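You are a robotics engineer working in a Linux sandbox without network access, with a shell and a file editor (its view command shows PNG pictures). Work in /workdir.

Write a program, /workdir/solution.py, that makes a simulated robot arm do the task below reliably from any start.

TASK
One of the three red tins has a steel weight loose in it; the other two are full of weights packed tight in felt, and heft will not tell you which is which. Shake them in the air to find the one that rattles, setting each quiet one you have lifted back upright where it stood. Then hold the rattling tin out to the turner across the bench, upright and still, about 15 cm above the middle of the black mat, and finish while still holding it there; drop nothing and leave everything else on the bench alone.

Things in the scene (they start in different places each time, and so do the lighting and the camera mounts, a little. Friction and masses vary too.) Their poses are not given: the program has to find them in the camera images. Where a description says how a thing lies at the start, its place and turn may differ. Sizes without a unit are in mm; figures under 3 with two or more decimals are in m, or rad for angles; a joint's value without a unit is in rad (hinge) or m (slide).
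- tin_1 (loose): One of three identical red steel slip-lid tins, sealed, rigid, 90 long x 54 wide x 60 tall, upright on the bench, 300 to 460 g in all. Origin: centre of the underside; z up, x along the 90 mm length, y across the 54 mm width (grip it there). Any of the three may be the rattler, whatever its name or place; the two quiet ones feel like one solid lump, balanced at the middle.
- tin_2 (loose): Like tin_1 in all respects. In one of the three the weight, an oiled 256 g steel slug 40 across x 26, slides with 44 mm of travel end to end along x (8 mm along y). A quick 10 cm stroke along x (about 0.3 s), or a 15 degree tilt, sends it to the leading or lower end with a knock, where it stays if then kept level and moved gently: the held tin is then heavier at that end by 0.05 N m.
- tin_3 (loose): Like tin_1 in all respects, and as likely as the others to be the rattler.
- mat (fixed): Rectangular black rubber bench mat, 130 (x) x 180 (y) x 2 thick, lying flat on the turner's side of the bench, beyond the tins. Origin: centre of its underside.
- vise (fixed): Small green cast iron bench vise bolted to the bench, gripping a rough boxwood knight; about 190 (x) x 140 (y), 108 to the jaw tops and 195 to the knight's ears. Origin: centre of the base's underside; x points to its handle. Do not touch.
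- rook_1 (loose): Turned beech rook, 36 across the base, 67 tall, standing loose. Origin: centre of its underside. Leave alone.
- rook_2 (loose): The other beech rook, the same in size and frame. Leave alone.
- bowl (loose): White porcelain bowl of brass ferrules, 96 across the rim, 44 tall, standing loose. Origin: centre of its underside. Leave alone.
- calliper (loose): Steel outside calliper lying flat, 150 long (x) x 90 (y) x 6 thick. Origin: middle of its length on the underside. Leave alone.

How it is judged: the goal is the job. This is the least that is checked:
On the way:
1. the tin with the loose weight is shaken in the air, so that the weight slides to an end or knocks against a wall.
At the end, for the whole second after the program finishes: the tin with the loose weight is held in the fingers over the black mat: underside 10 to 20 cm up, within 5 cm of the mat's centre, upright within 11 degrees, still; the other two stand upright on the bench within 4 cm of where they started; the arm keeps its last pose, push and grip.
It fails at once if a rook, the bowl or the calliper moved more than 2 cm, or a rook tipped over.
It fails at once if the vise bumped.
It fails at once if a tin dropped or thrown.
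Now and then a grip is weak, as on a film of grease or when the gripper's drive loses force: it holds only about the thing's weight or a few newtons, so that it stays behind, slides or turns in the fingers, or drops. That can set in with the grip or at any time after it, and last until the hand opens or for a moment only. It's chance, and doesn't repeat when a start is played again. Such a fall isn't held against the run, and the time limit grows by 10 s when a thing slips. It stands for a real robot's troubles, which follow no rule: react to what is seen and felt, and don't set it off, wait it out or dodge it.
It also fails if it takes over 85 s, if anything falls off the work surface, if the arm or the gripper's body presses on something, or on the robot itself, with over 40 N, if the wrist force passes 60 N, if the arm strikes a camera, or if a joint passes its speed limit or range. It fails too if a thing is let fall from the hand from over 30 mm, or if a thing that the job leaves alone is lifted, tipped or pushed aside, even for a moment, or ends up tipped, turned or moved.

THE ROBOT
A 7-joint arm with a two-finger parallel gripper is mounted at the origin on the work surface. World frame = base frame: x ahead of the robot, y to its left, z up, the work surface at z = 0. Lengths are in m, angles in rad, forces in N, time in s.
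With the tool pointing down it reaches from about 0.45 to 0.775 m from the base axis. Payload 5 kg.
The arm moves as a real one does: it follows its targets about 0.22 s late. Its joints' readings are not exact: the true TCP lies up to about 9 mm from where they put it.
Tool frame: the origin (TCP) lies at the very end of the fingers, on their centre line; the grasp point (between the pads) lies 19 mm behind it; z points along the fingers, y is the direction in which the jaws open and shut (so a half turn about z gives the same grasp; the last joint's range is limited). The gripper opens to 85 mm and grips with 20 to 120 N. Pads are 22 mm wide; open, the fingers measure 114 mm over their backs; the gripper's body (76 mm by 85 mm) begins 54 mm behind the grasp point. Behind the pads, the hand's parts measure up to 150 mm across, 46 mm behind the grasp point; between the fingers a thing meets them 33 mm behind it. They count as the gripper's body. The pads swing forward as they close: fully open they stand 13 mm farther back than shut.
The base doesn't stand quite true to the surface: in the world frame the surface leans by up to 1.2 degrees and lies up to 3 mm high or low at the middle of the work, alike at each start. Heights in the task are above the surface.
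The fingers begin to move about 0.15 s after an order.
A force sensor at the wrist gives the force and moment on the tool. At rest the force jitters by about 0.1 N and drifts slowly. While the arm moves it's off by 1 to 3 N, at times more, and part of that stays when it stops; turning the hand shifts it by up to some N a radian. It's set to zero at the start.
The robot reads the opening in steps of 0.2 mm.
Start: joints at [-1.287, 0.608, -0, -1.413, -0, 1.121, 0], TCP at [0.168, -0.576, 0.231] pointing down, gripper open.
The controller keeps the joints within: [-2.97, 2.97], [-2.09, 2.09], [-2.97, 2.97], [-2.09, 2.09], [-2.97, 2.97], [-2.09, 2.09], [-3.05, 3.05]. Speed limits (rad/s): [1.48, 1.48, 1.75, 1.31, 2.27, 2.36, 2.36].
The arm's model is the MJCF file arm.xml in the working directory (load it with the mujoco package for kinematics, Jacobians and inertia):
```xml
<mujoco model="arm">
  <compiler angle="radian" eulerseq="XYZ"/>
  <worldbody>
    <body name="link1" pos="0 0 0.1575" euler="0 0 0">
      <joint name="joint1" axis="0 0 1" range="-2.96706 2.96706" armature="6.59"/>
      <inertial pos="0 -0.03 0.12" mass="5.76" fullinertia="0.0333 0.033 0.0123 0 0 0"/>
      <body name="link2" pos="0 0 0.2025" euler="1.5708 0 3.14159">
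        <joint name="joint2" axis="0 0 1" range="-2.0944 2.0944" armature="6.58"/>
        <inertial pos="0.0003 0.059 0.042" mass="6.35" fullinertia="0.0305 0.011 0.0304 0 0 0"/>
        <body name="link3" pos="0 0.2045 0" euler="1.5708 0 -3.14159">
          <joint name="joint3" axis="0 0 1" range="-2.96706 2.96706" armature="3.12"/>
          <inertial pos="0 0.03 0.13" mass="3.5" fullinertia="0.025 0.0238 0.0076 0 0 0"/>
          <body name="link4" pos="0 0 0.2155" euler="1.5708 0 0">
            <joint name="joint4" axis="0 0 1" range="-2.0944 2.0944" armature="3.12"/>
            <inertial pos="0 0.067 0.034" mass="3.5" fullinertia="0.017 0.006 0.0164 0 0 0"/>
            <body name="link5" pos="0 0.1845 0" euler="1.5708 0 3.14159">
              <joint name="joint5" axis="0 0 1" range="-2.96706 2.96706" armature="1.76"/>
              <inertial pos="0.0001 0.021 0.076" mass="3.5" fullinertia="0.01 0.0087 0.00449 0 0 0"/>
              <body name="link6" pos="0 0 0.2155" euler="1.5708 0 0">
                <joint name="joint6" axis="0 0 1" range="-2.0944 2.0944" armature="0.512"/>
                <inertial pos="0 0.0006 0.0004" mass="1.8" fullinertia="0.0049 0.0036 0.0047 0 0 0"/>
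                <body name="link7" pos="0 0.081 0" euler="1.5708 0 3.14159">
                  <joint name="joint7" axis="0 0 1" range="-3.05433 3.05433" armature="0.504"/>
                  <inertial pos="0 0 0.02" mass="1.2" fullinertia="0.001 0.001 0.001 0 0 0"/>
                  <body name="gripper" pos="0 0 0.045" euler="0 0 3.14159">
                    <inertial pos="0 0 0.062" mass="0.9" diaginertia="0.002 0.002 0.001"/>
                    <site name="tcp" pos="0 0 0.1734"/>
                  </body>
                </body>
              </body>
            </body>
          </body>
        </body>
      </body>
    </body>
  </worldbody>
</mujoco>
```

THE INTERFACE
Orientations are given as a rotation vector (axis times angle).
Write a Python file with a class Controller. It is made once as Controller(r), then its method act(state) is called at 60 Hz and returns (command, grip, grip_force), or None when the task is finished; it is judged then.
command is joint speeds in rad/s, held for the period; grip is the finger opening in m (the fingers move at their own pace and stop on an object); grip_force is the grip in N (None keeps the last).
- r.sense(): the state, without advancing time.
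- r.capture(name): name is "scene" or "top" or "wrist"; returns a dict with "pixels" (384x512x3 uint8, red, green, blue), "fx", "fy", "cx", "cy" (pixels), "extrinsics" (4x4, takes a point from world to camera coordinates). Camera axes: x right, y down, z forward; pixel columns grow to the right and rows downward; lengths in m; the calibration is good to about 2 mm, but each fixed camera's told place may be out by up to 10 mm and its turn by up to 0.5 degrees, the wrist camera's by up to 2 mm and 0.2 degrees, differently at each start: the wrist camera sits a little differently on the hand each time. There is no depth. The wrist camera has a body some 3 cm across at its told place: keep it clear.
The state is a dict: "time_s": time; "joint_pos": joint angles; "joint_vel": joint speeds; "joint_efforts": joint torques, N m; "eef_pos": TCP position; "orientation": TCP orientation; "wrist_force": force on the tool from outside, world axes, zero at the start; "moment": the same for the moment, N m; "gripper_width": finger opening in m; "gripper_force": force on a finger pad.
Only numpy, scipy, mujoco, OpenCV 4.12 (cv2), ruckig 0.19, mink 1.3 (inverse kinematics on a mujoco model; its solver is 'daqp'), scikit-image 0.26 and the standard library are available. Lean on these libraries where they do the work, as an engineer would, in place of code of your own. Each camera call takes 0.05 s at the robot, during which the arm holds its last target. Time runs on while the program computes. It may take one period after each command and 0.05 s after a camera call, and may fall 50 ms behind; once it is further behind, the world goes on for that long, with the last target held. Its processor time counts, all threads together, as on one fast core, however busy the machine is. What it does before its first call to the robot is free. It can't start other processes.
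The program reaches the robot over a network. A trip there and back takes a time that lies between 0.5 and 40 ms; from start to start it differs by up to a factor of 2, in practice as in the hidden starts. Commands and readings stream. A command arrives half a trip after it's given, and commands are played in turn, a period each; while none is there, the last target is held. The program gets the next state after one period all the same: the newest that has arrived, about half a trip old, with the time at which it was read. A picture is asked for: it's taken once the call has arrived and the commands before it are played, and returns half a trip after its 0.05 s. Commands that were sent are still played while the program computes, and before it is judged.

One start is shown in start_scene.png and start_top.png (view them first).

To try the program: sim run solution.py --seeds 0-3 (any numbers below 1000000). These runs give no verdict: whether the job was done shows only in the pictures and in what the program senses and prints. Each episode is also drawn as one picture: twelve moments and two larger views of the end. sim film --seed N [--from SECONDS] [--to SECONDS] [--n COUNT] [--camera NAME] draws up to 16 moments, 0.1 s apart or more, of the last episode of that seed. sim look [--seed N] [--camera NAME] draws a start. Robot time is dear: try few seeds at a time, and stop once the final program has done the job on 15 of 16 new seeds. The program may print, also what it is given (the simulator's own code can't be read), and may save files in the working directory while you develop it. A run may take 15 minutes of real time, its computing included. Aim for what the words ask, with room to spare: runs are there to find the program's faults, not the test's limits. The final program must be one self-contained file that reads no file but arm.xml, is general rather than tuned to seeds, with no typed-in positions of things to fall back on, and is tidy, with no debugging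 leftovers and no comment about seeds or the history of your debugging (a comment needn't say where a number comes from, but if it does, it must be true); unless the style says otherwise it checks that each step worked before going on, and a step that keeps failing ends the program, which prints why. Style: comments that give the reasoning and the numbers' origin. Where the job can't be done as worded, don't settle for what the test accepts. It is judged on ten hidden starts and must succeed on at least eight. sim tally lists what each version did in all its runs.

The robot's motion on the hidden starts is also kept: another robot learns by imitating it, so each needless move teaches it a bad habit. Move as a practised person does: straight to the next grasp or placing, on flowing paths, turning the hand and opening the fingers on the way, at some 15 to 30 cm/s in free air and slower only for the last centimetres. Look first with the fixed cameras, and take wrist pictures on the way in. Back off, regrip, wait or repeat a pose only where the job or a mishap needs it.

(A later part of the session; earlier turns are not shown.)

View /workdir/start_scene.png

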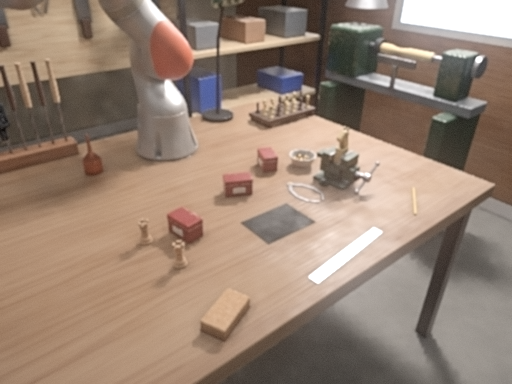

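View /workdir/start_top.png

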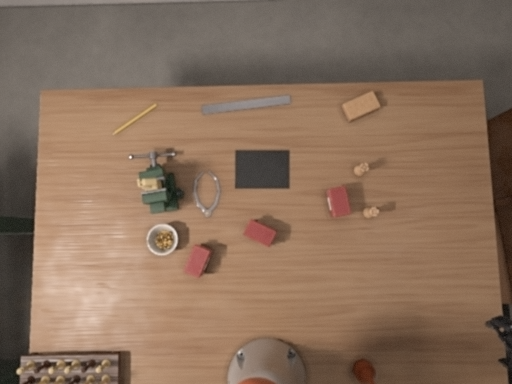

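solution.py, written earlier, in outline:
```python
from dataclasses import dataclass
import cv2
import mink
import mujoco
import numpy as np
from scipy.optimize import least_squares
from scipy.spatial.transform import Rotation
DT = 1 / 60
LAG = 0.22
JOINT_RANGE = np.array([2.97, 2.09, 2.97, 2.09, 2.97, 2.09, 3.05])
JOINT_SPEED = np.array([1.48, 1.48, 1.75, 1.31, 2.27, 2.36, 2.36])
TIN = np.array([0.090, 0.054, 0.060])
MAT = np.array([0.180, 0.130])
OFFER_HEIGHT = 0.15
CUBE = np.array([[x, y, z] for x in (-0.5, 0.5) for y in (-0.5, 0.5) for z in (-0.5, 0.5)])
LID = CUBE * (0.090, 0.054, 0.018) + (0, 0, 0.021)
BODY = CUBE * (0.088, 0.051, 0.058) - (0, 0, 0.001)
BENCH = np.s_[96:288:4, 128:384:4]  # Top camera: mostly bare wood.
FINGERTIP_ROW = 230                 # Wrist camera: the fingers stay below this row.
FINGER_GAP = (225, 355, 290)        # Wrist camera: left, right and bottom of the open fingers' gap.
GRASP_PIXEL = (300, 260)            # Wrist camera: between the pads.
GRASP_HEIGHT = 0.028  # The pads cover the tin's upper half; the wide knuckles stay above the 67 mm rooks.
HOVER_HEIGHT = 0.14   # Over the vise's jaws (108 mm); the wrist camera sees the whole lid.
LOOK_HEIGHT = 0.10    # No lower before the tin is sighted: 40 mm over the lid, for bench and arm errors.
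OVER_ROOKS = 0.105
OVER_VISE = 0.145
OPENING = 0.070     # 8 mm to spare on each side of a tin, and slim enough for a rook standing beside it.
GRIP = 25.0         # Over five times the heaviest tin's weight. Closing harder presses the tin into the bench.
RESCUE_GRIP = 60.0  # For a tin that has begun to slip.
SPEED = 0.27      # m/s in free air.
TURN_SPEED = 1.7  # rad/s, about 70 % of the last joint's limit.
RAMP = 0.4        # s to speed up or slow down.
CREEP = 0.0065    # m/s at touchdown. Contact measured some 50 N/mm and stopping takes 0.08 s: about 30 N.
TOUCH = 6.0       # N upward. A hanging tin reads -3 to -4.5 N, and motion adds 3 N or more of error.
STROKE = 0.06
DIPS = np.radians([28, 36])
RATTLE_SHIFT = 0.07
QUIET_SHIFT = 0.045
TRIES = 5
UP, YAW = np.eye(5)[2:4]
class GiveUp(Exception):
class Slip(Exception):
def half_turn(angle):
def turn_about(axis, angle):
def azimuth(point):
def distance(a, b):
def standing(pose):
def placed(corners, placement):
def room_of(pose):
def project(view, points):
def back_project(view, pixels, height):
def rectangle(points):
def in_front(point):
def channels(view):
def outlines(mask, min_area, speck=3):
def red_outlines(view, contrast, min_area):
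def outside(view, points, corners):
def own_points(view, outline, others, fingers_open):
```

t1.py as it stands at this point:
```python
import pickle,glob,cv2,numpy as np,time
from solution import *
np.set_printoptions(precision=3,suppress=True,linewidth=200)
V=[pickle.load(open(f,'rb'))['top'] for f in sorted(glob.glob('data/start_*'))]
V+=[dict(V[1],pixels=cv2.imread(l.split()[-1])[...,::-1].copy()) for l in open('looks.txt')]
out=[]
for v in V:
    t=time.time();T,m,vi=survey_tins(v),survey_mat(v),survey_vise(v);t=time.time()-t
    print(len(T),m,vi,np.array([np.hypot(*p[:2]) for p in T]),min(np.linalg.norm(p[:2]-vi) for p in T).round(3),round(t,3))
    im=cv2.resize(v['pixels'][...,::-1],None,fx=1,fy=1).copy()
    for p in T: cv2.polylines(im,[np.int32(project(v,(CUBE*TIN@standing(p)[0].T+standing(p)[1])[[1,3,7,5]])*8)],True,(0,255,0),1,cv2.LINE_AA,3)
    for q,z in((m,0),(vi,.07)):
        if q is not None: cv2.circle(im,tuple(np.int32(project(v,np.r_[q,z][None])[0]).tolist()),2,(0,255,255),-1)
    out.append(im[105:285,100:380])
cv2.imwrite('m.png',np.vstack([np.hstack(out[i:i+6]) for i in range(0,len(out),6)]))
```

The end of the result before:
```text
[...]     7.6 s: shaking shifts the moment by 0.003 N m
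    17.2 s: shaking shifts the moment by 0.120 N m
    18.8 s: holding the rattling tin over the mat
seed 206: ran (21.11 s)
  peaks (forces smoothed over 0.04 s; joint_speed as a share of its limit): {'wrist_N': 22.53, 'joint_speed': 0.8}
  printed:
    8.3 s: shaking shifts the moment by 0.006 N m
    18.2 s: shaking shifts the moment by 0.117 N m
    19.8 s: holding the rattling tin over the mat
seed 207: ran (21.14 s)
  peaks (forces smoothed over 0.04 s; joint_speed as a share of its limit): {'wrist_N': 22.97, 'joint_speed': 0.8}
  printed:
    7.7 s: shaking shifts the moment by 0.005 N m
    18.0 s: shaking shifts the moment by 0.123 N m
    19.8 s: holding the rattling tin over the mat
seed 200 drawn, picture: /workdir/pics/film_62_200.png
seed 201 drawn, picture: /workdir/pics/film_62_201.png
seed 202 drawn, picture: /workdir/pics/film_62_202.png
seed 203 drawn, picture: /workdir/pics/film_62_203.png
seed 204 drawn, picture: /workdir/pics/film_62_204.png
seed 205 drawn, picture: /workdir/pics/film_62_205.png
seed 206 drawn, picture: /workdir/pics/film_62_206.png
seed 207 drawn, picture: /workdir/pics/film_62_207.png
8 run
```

```bash
cd /workdir; sim run solution.py --seeds 208-215 | tee -a final.txt; cat > mont.py <<'E'
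import cv2,numpy as np,re
fs=re.findall(r'seed (\d+) drawn, picture: (\S+)',open('final.txt').read())
T=[]
for sd,f in fs:
    m=cv2.imread(f);a,b=m[60:200,40:260],m[510:650,940:1160]
    d=cv2.absdiff(a,b)
    t=np.hstack([cv2.resize(x,(440,280),interpolation=cv2.INTER_CUBIC) for x in (a,b)]+[cv2.resize(m[675:,:600],(373,280),interpolation=cv2.INTER_AREA),cv2.resize(m[745:1025,720:1093],(373,280))])
    cv2.putText(t,sd,(5,20),0,.7,(255,255,255),2);T.append(t)
for i in range(0,len(T),8): cv2.imwrite('f%d.png'%(i//8),np.vstack(T[i:i+8]))
E
python mont.py
```

View /workdir/f0.png

View /workdir/f1.png

```text
seed 208: ran (29.94 s)
  peaks (forces smoothed over 0.04 s; joint_speed as a share of its limit): {'wrist_N': 22.84, 'joint_speed': 0.8}
  printed:
    7.3 s: the tin has shifted in the fingers
    17.4 s: shaking shifts the moment by 0.007 N m
    27.0 s: shaking shifts the moment by 0.124 N m
    28.6 s: holding the rattling tin over the mat
seed 209: ran (30.23 s)
  peaks (forces smoothed over 0.04 s; joint_speed as a share of its limit): {'wrist_N': 19.66, 'joint_speed': 0.79}
  printed:
    8.3 s: shaking shifts the moment by 0.008 N m
    17.8 s: shaking shifts the moment by 0.010 N m
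    27.3 s: shaking shifts the moment by 0.122 N m
    28.9 s: holding the rattling tin over the mat
seed 210: ran (20.74 s)
  peaks (forces smoothed over 0.04 s; joint_speed as a share of its limit): {'wrist_N': 26.32, 'joint_speed': 0.82}
  printed:
    7.8 s: shaking shifts the moment by 0.009 N m
    17.8 s: shaking shifts the moment by 0.118 N m
    19.4 s: holding the rattling tin over the mat
seed 211: ran (30.46 s)
  peaks (forces smoothed over 0.04 s; joint_speed as a share of its limit): {'wrist_N': 24.62, 'joint_speed': 0.82}
  printed:
    8.3 s: shaking shifts the moment by 0.010 N m
    17.5 s: shaking shifts the moment by 0.006 N m
    26.9 s: shaking shifts the moment by 0.119 N m
    29.2 s: holding the rattling tin over the mat
seed 212: ran (20.32 s)
  peaks (forces smoothed over 0.04 s; joint_speed as a share of its limit): {'wrist_N': 28.18, 'joint_speed': 0.82}
  printed:
    7.7 s: shaking shifts the moment by 0.005 N m
    17.5 s: shaking shifts the moment by 0.126 N m
    19.0 s: holding the rattling tin over the mat
seed 213: ran (42.85 s)
  peaks (forces smoothed over 0.04 s; joint_speed as a share of its limit): {'wrist_N': 21.23, 'joint_speed': 0.81}
  printed:
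    8.2 s: shaking shifts the moment by 0.002 N m
    17.9 s: shaking shifts the moment by 0.008 N m
    23.0 s: the grip has gone slack
    29.7 s: the tin has shifted in the fingers
    39.7 s: shaking shifts the moment by 0.120 N m
    41.5 s: holding the rattling tin over the mat
seed 214: ran (1.55 s)
  peaks (forces smoothed over 0.04 s; joint_speed as a share of its limit): {'wrist_N': 0.03, 'joint_speed': 0.0}
  printed:
    0.0 s: giving up: the top camera does not show three tins, the mat and the vise
seed 215: ran (30.31 s)
  peaks (forces smoothed over 0.04 s; joint_speed as a share of its limit): {'wrist_N': 26.45, 'joint_speed': 0.82}
  printed:
    8.0 s: shaking shifts the moment by 0.006 N m
    17.9 s: shaking shifts the moment by 0.004 N m
    27.2 s: shaking shifts the moment by 0.128 N m
    29.0 s: holding the rattling tin over the mat
seed 208 drawn, picture: /workdir/pics/film_70_208.png
seed 209 drawn, picture: /workdir/pics/film_70_209.png
seed 210 drawn, picture: /workdir/pics/film_70_210.png
seed 211 drawn, picture: /workdir/pics/film_70_211.png
seed 212 drawn, picture: /workdir/pics/film_70_212.png
seed 213 drawn, picture: /workdir/pics/film_70_213.png
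seed 215 drawn, picture: /workdir/pics/film_70_215.png
8 run
```

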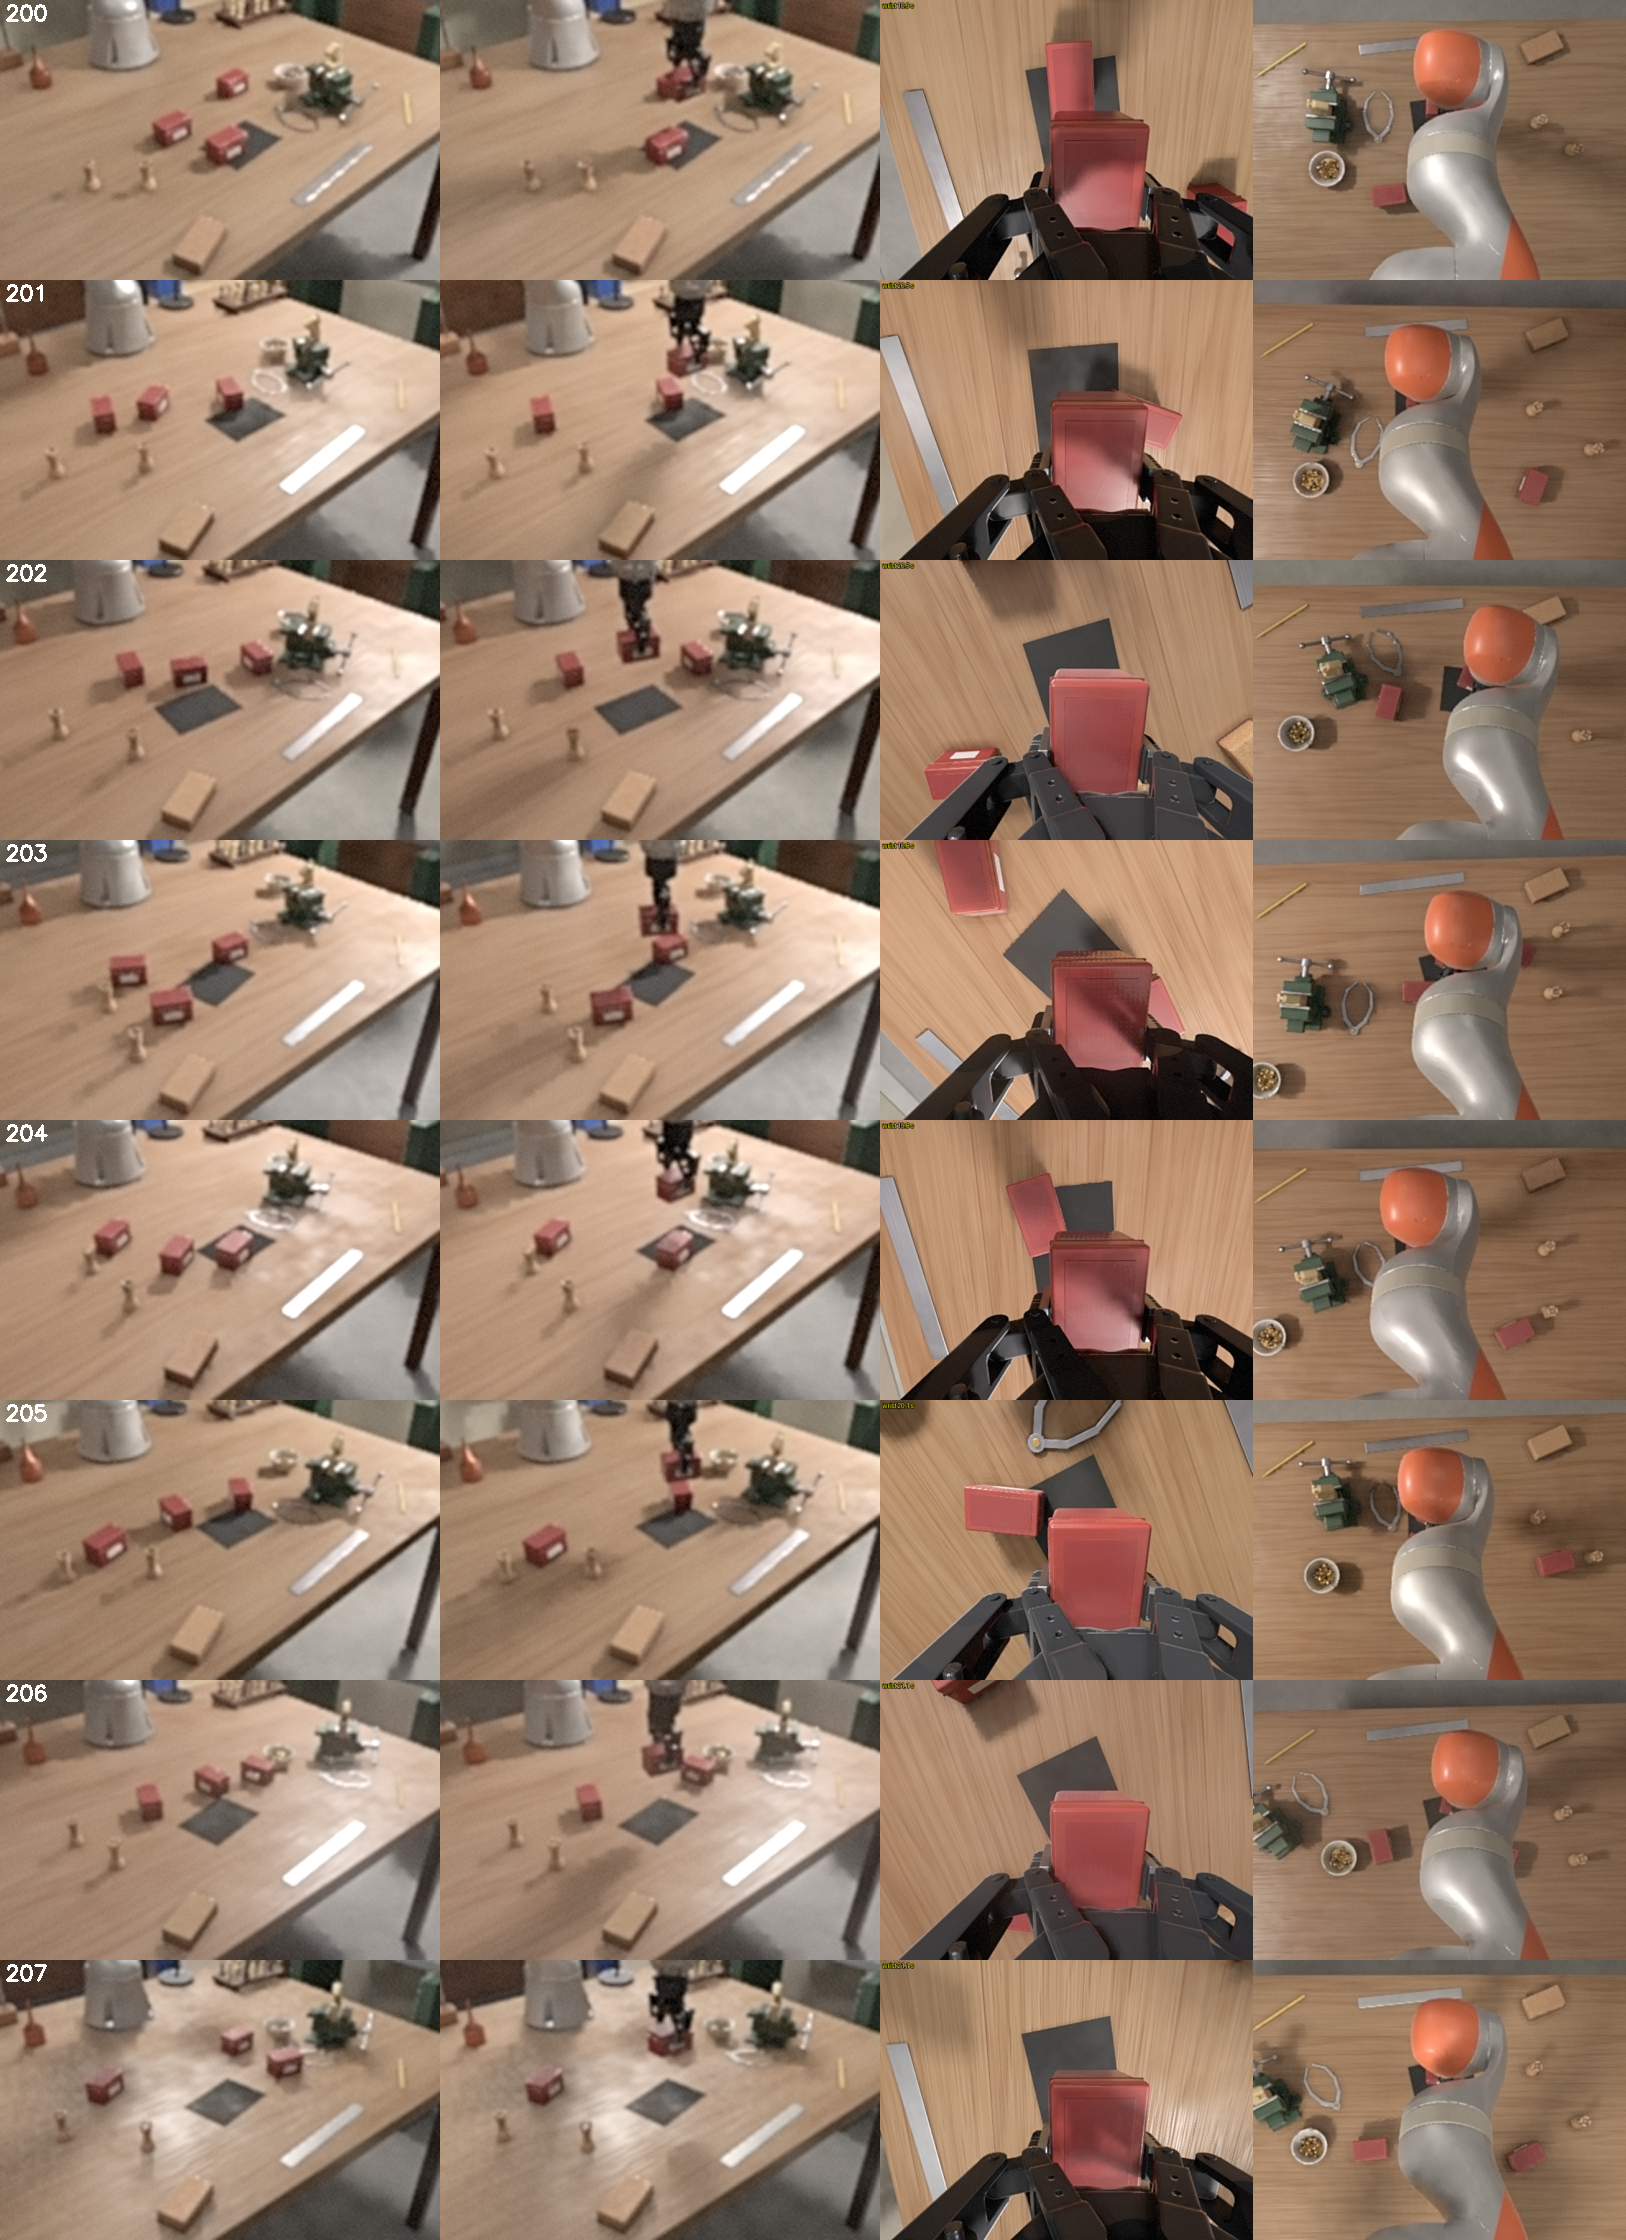

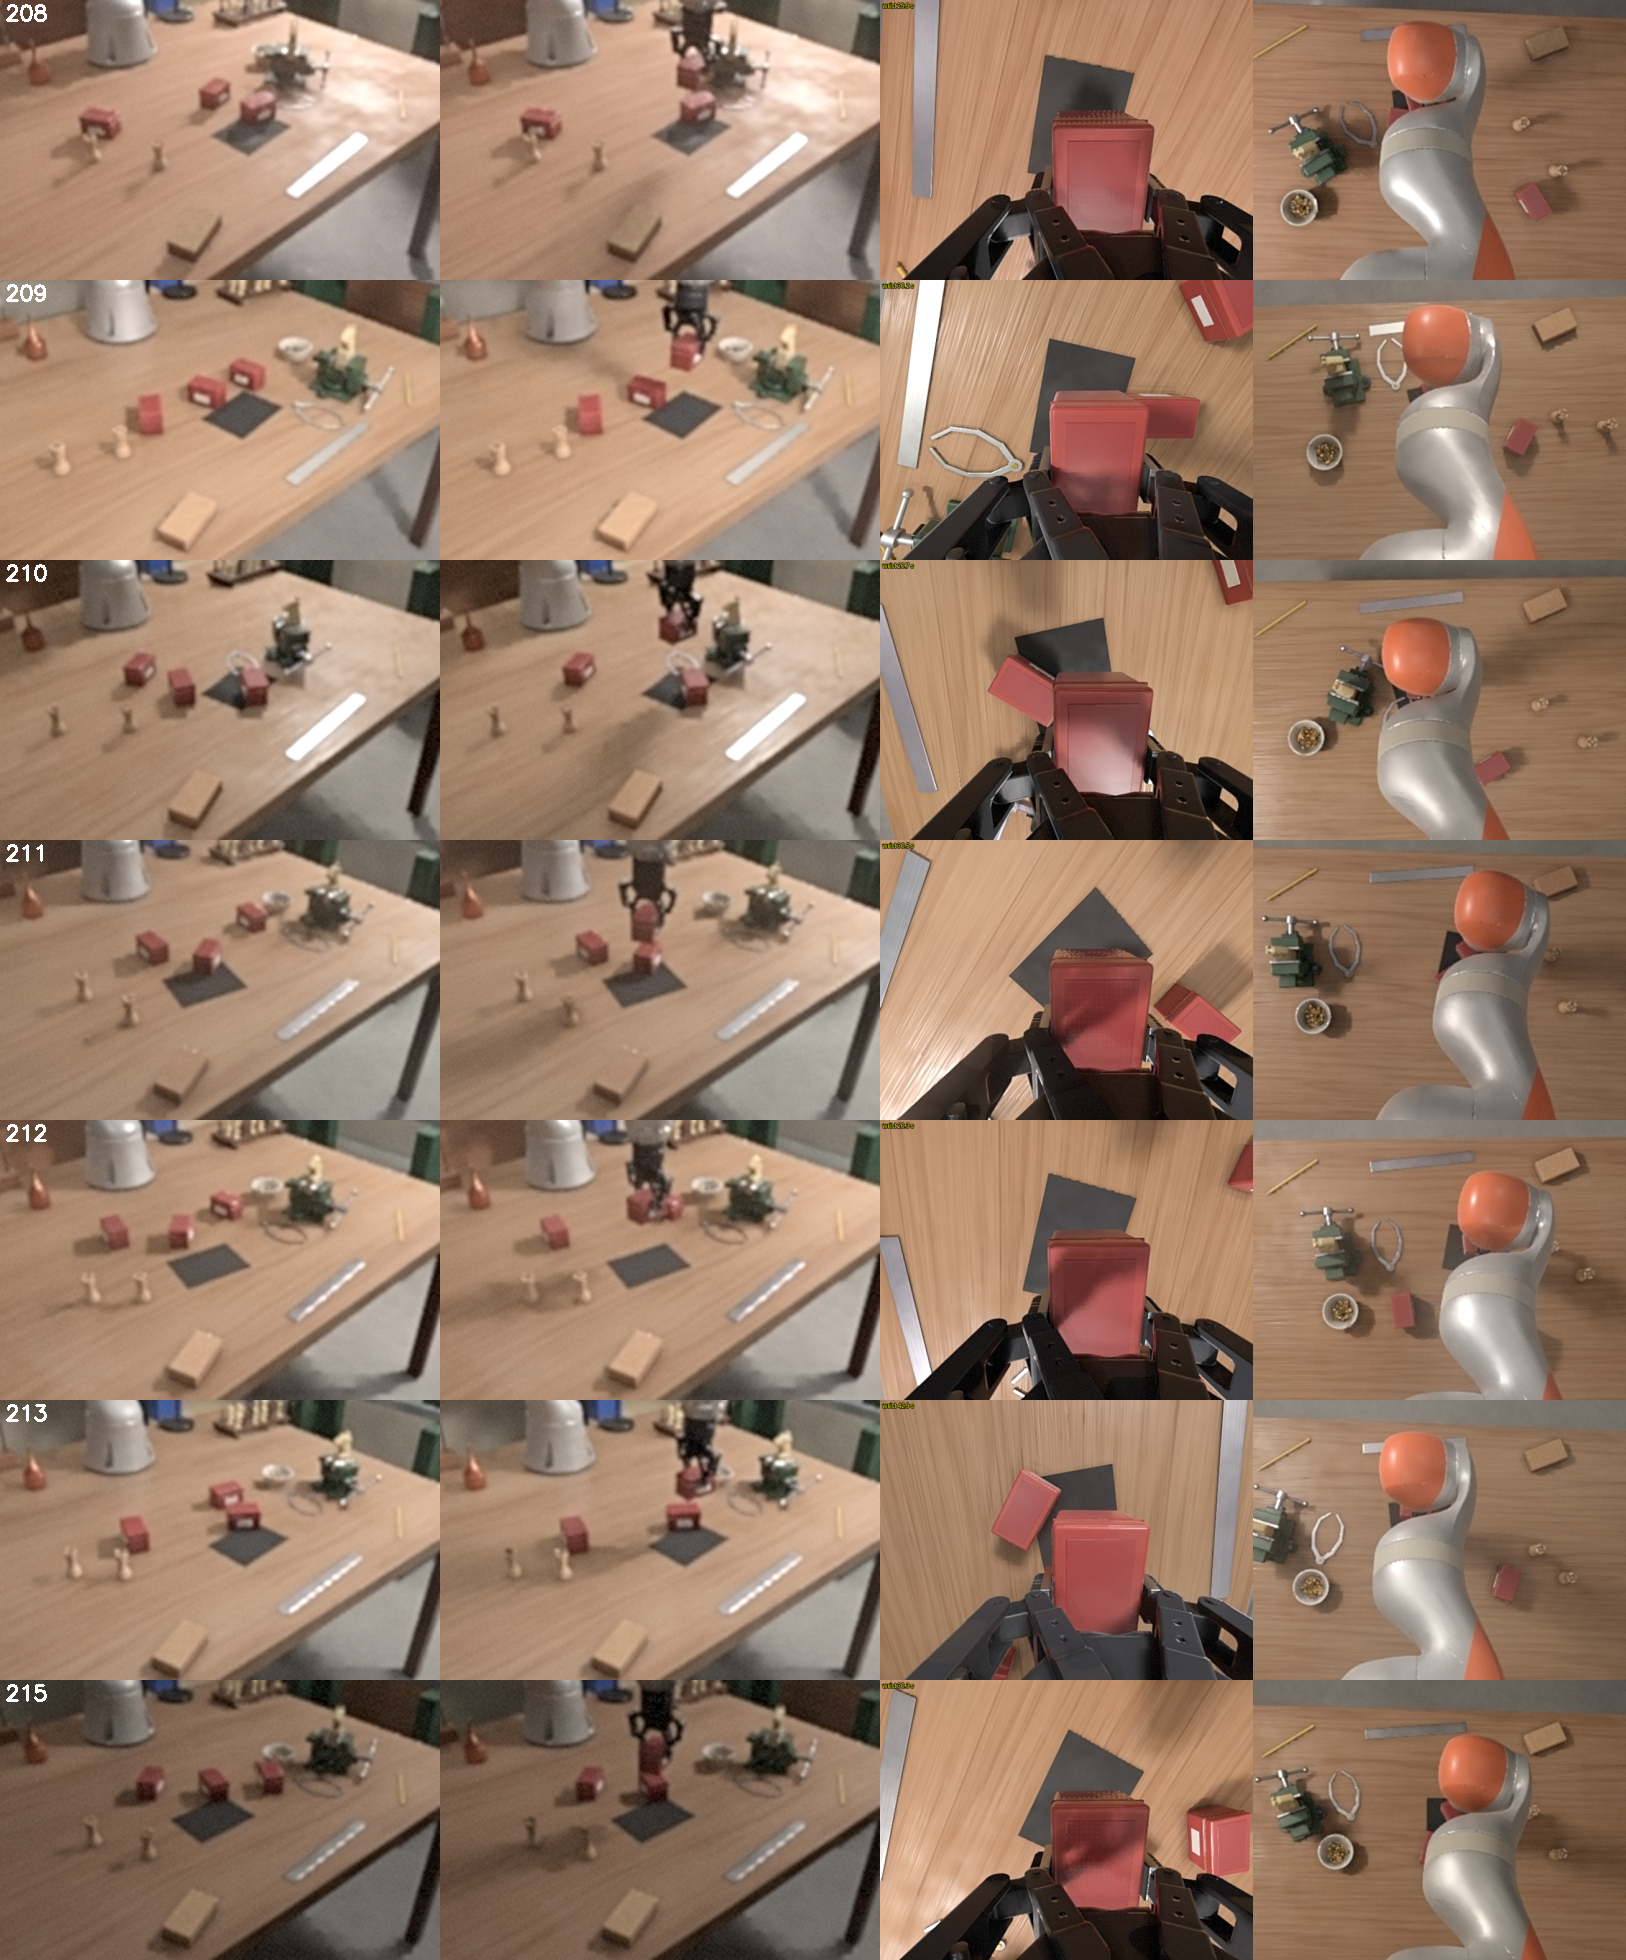

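```bash
cd /workdir; for s in 214 $(seq 300 449); do echo -n "$s "; sim look --seed $s --camera top; done > looks2.txt; cat > t2.py <<'E'
import pickle,glob,cv2,numpy as np,time
from solution import *
V0=pickle.load(open(sorted(glob.glob('data/start_*'))[1],'rb'))['top']
out=[];bad=[]
for l in open('looks2.txt'):
    v=dict(V0,pixels=cv2.imread(l.split()[-1])[...,::-1].copy())
    T,m,vi=survey_tins(v),survey_mat(v),survey_vise(v)
    im=v['pixels'][...,::-1].copy()
    for p in T: cv2.polylines(im,[np.int32(project(v,placed(CUBE*TIN,standing(p))[[1,3,7,5]])*8)],True,(0,255,0),1,cv2.LINE_AA,3)
    for q,z in((m,0),(vi,.07)):
        if q is not None: cv2.circle(im,tuple(np.int32(project(v,np.r_[q,z][None])[0]).tolist()),2,(0,255,255),-1)
    im=cv2.putText(im[105:285,100:400].copy(),l.split()[0],(2,175),0,.4,(255,255,255));out.append(im)
    if len(T)!=3 or m is None or vi is None: print(l.split()[0],len(T),m,vi);bad.append(cv2.resize(im,None,fx=2.5,fy=2.5,interpolation=cv2.INTER_CUBIC))
if bad:
    if len(bad)%2: bad.append(0*bad[0])
    cv2.imwrite('m.png',np.vstack([np.hstack(bad[i:i+2]) for i in range(0,len(bad),2)]))
pickle.dump(out,open('data/t2.pk','wb'))
E
python t2.py; sim film --seed 208 --from 4 --to 8 --n 8 --camera wrist;  sim film --seed 213 --from 26 --to 30.5 --n 8 --camera wrist
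```

View /workdir/m.png

```text
214 3 None [0.55760375 0.24240539]
338 3 None [0.54069747 0.36003116]
363 3 None [0.61296008 0.27962523]
376 3 None [0.63024457 0.17944659]
408 3 None [0.63990786 0.21606783]
420 3 None [0.55960451 0.42413364]
435 3 None [0.56823169 0.37889325]
438 3 None [0.53171572 0.36887794]
441 3 None [0.61264763 0.25225266]
442 3 None [0.63098297 0.24337443]
picture: /workdir/pics/part_0_208.png
picture: /workdir/pics/part_1_213.png
```

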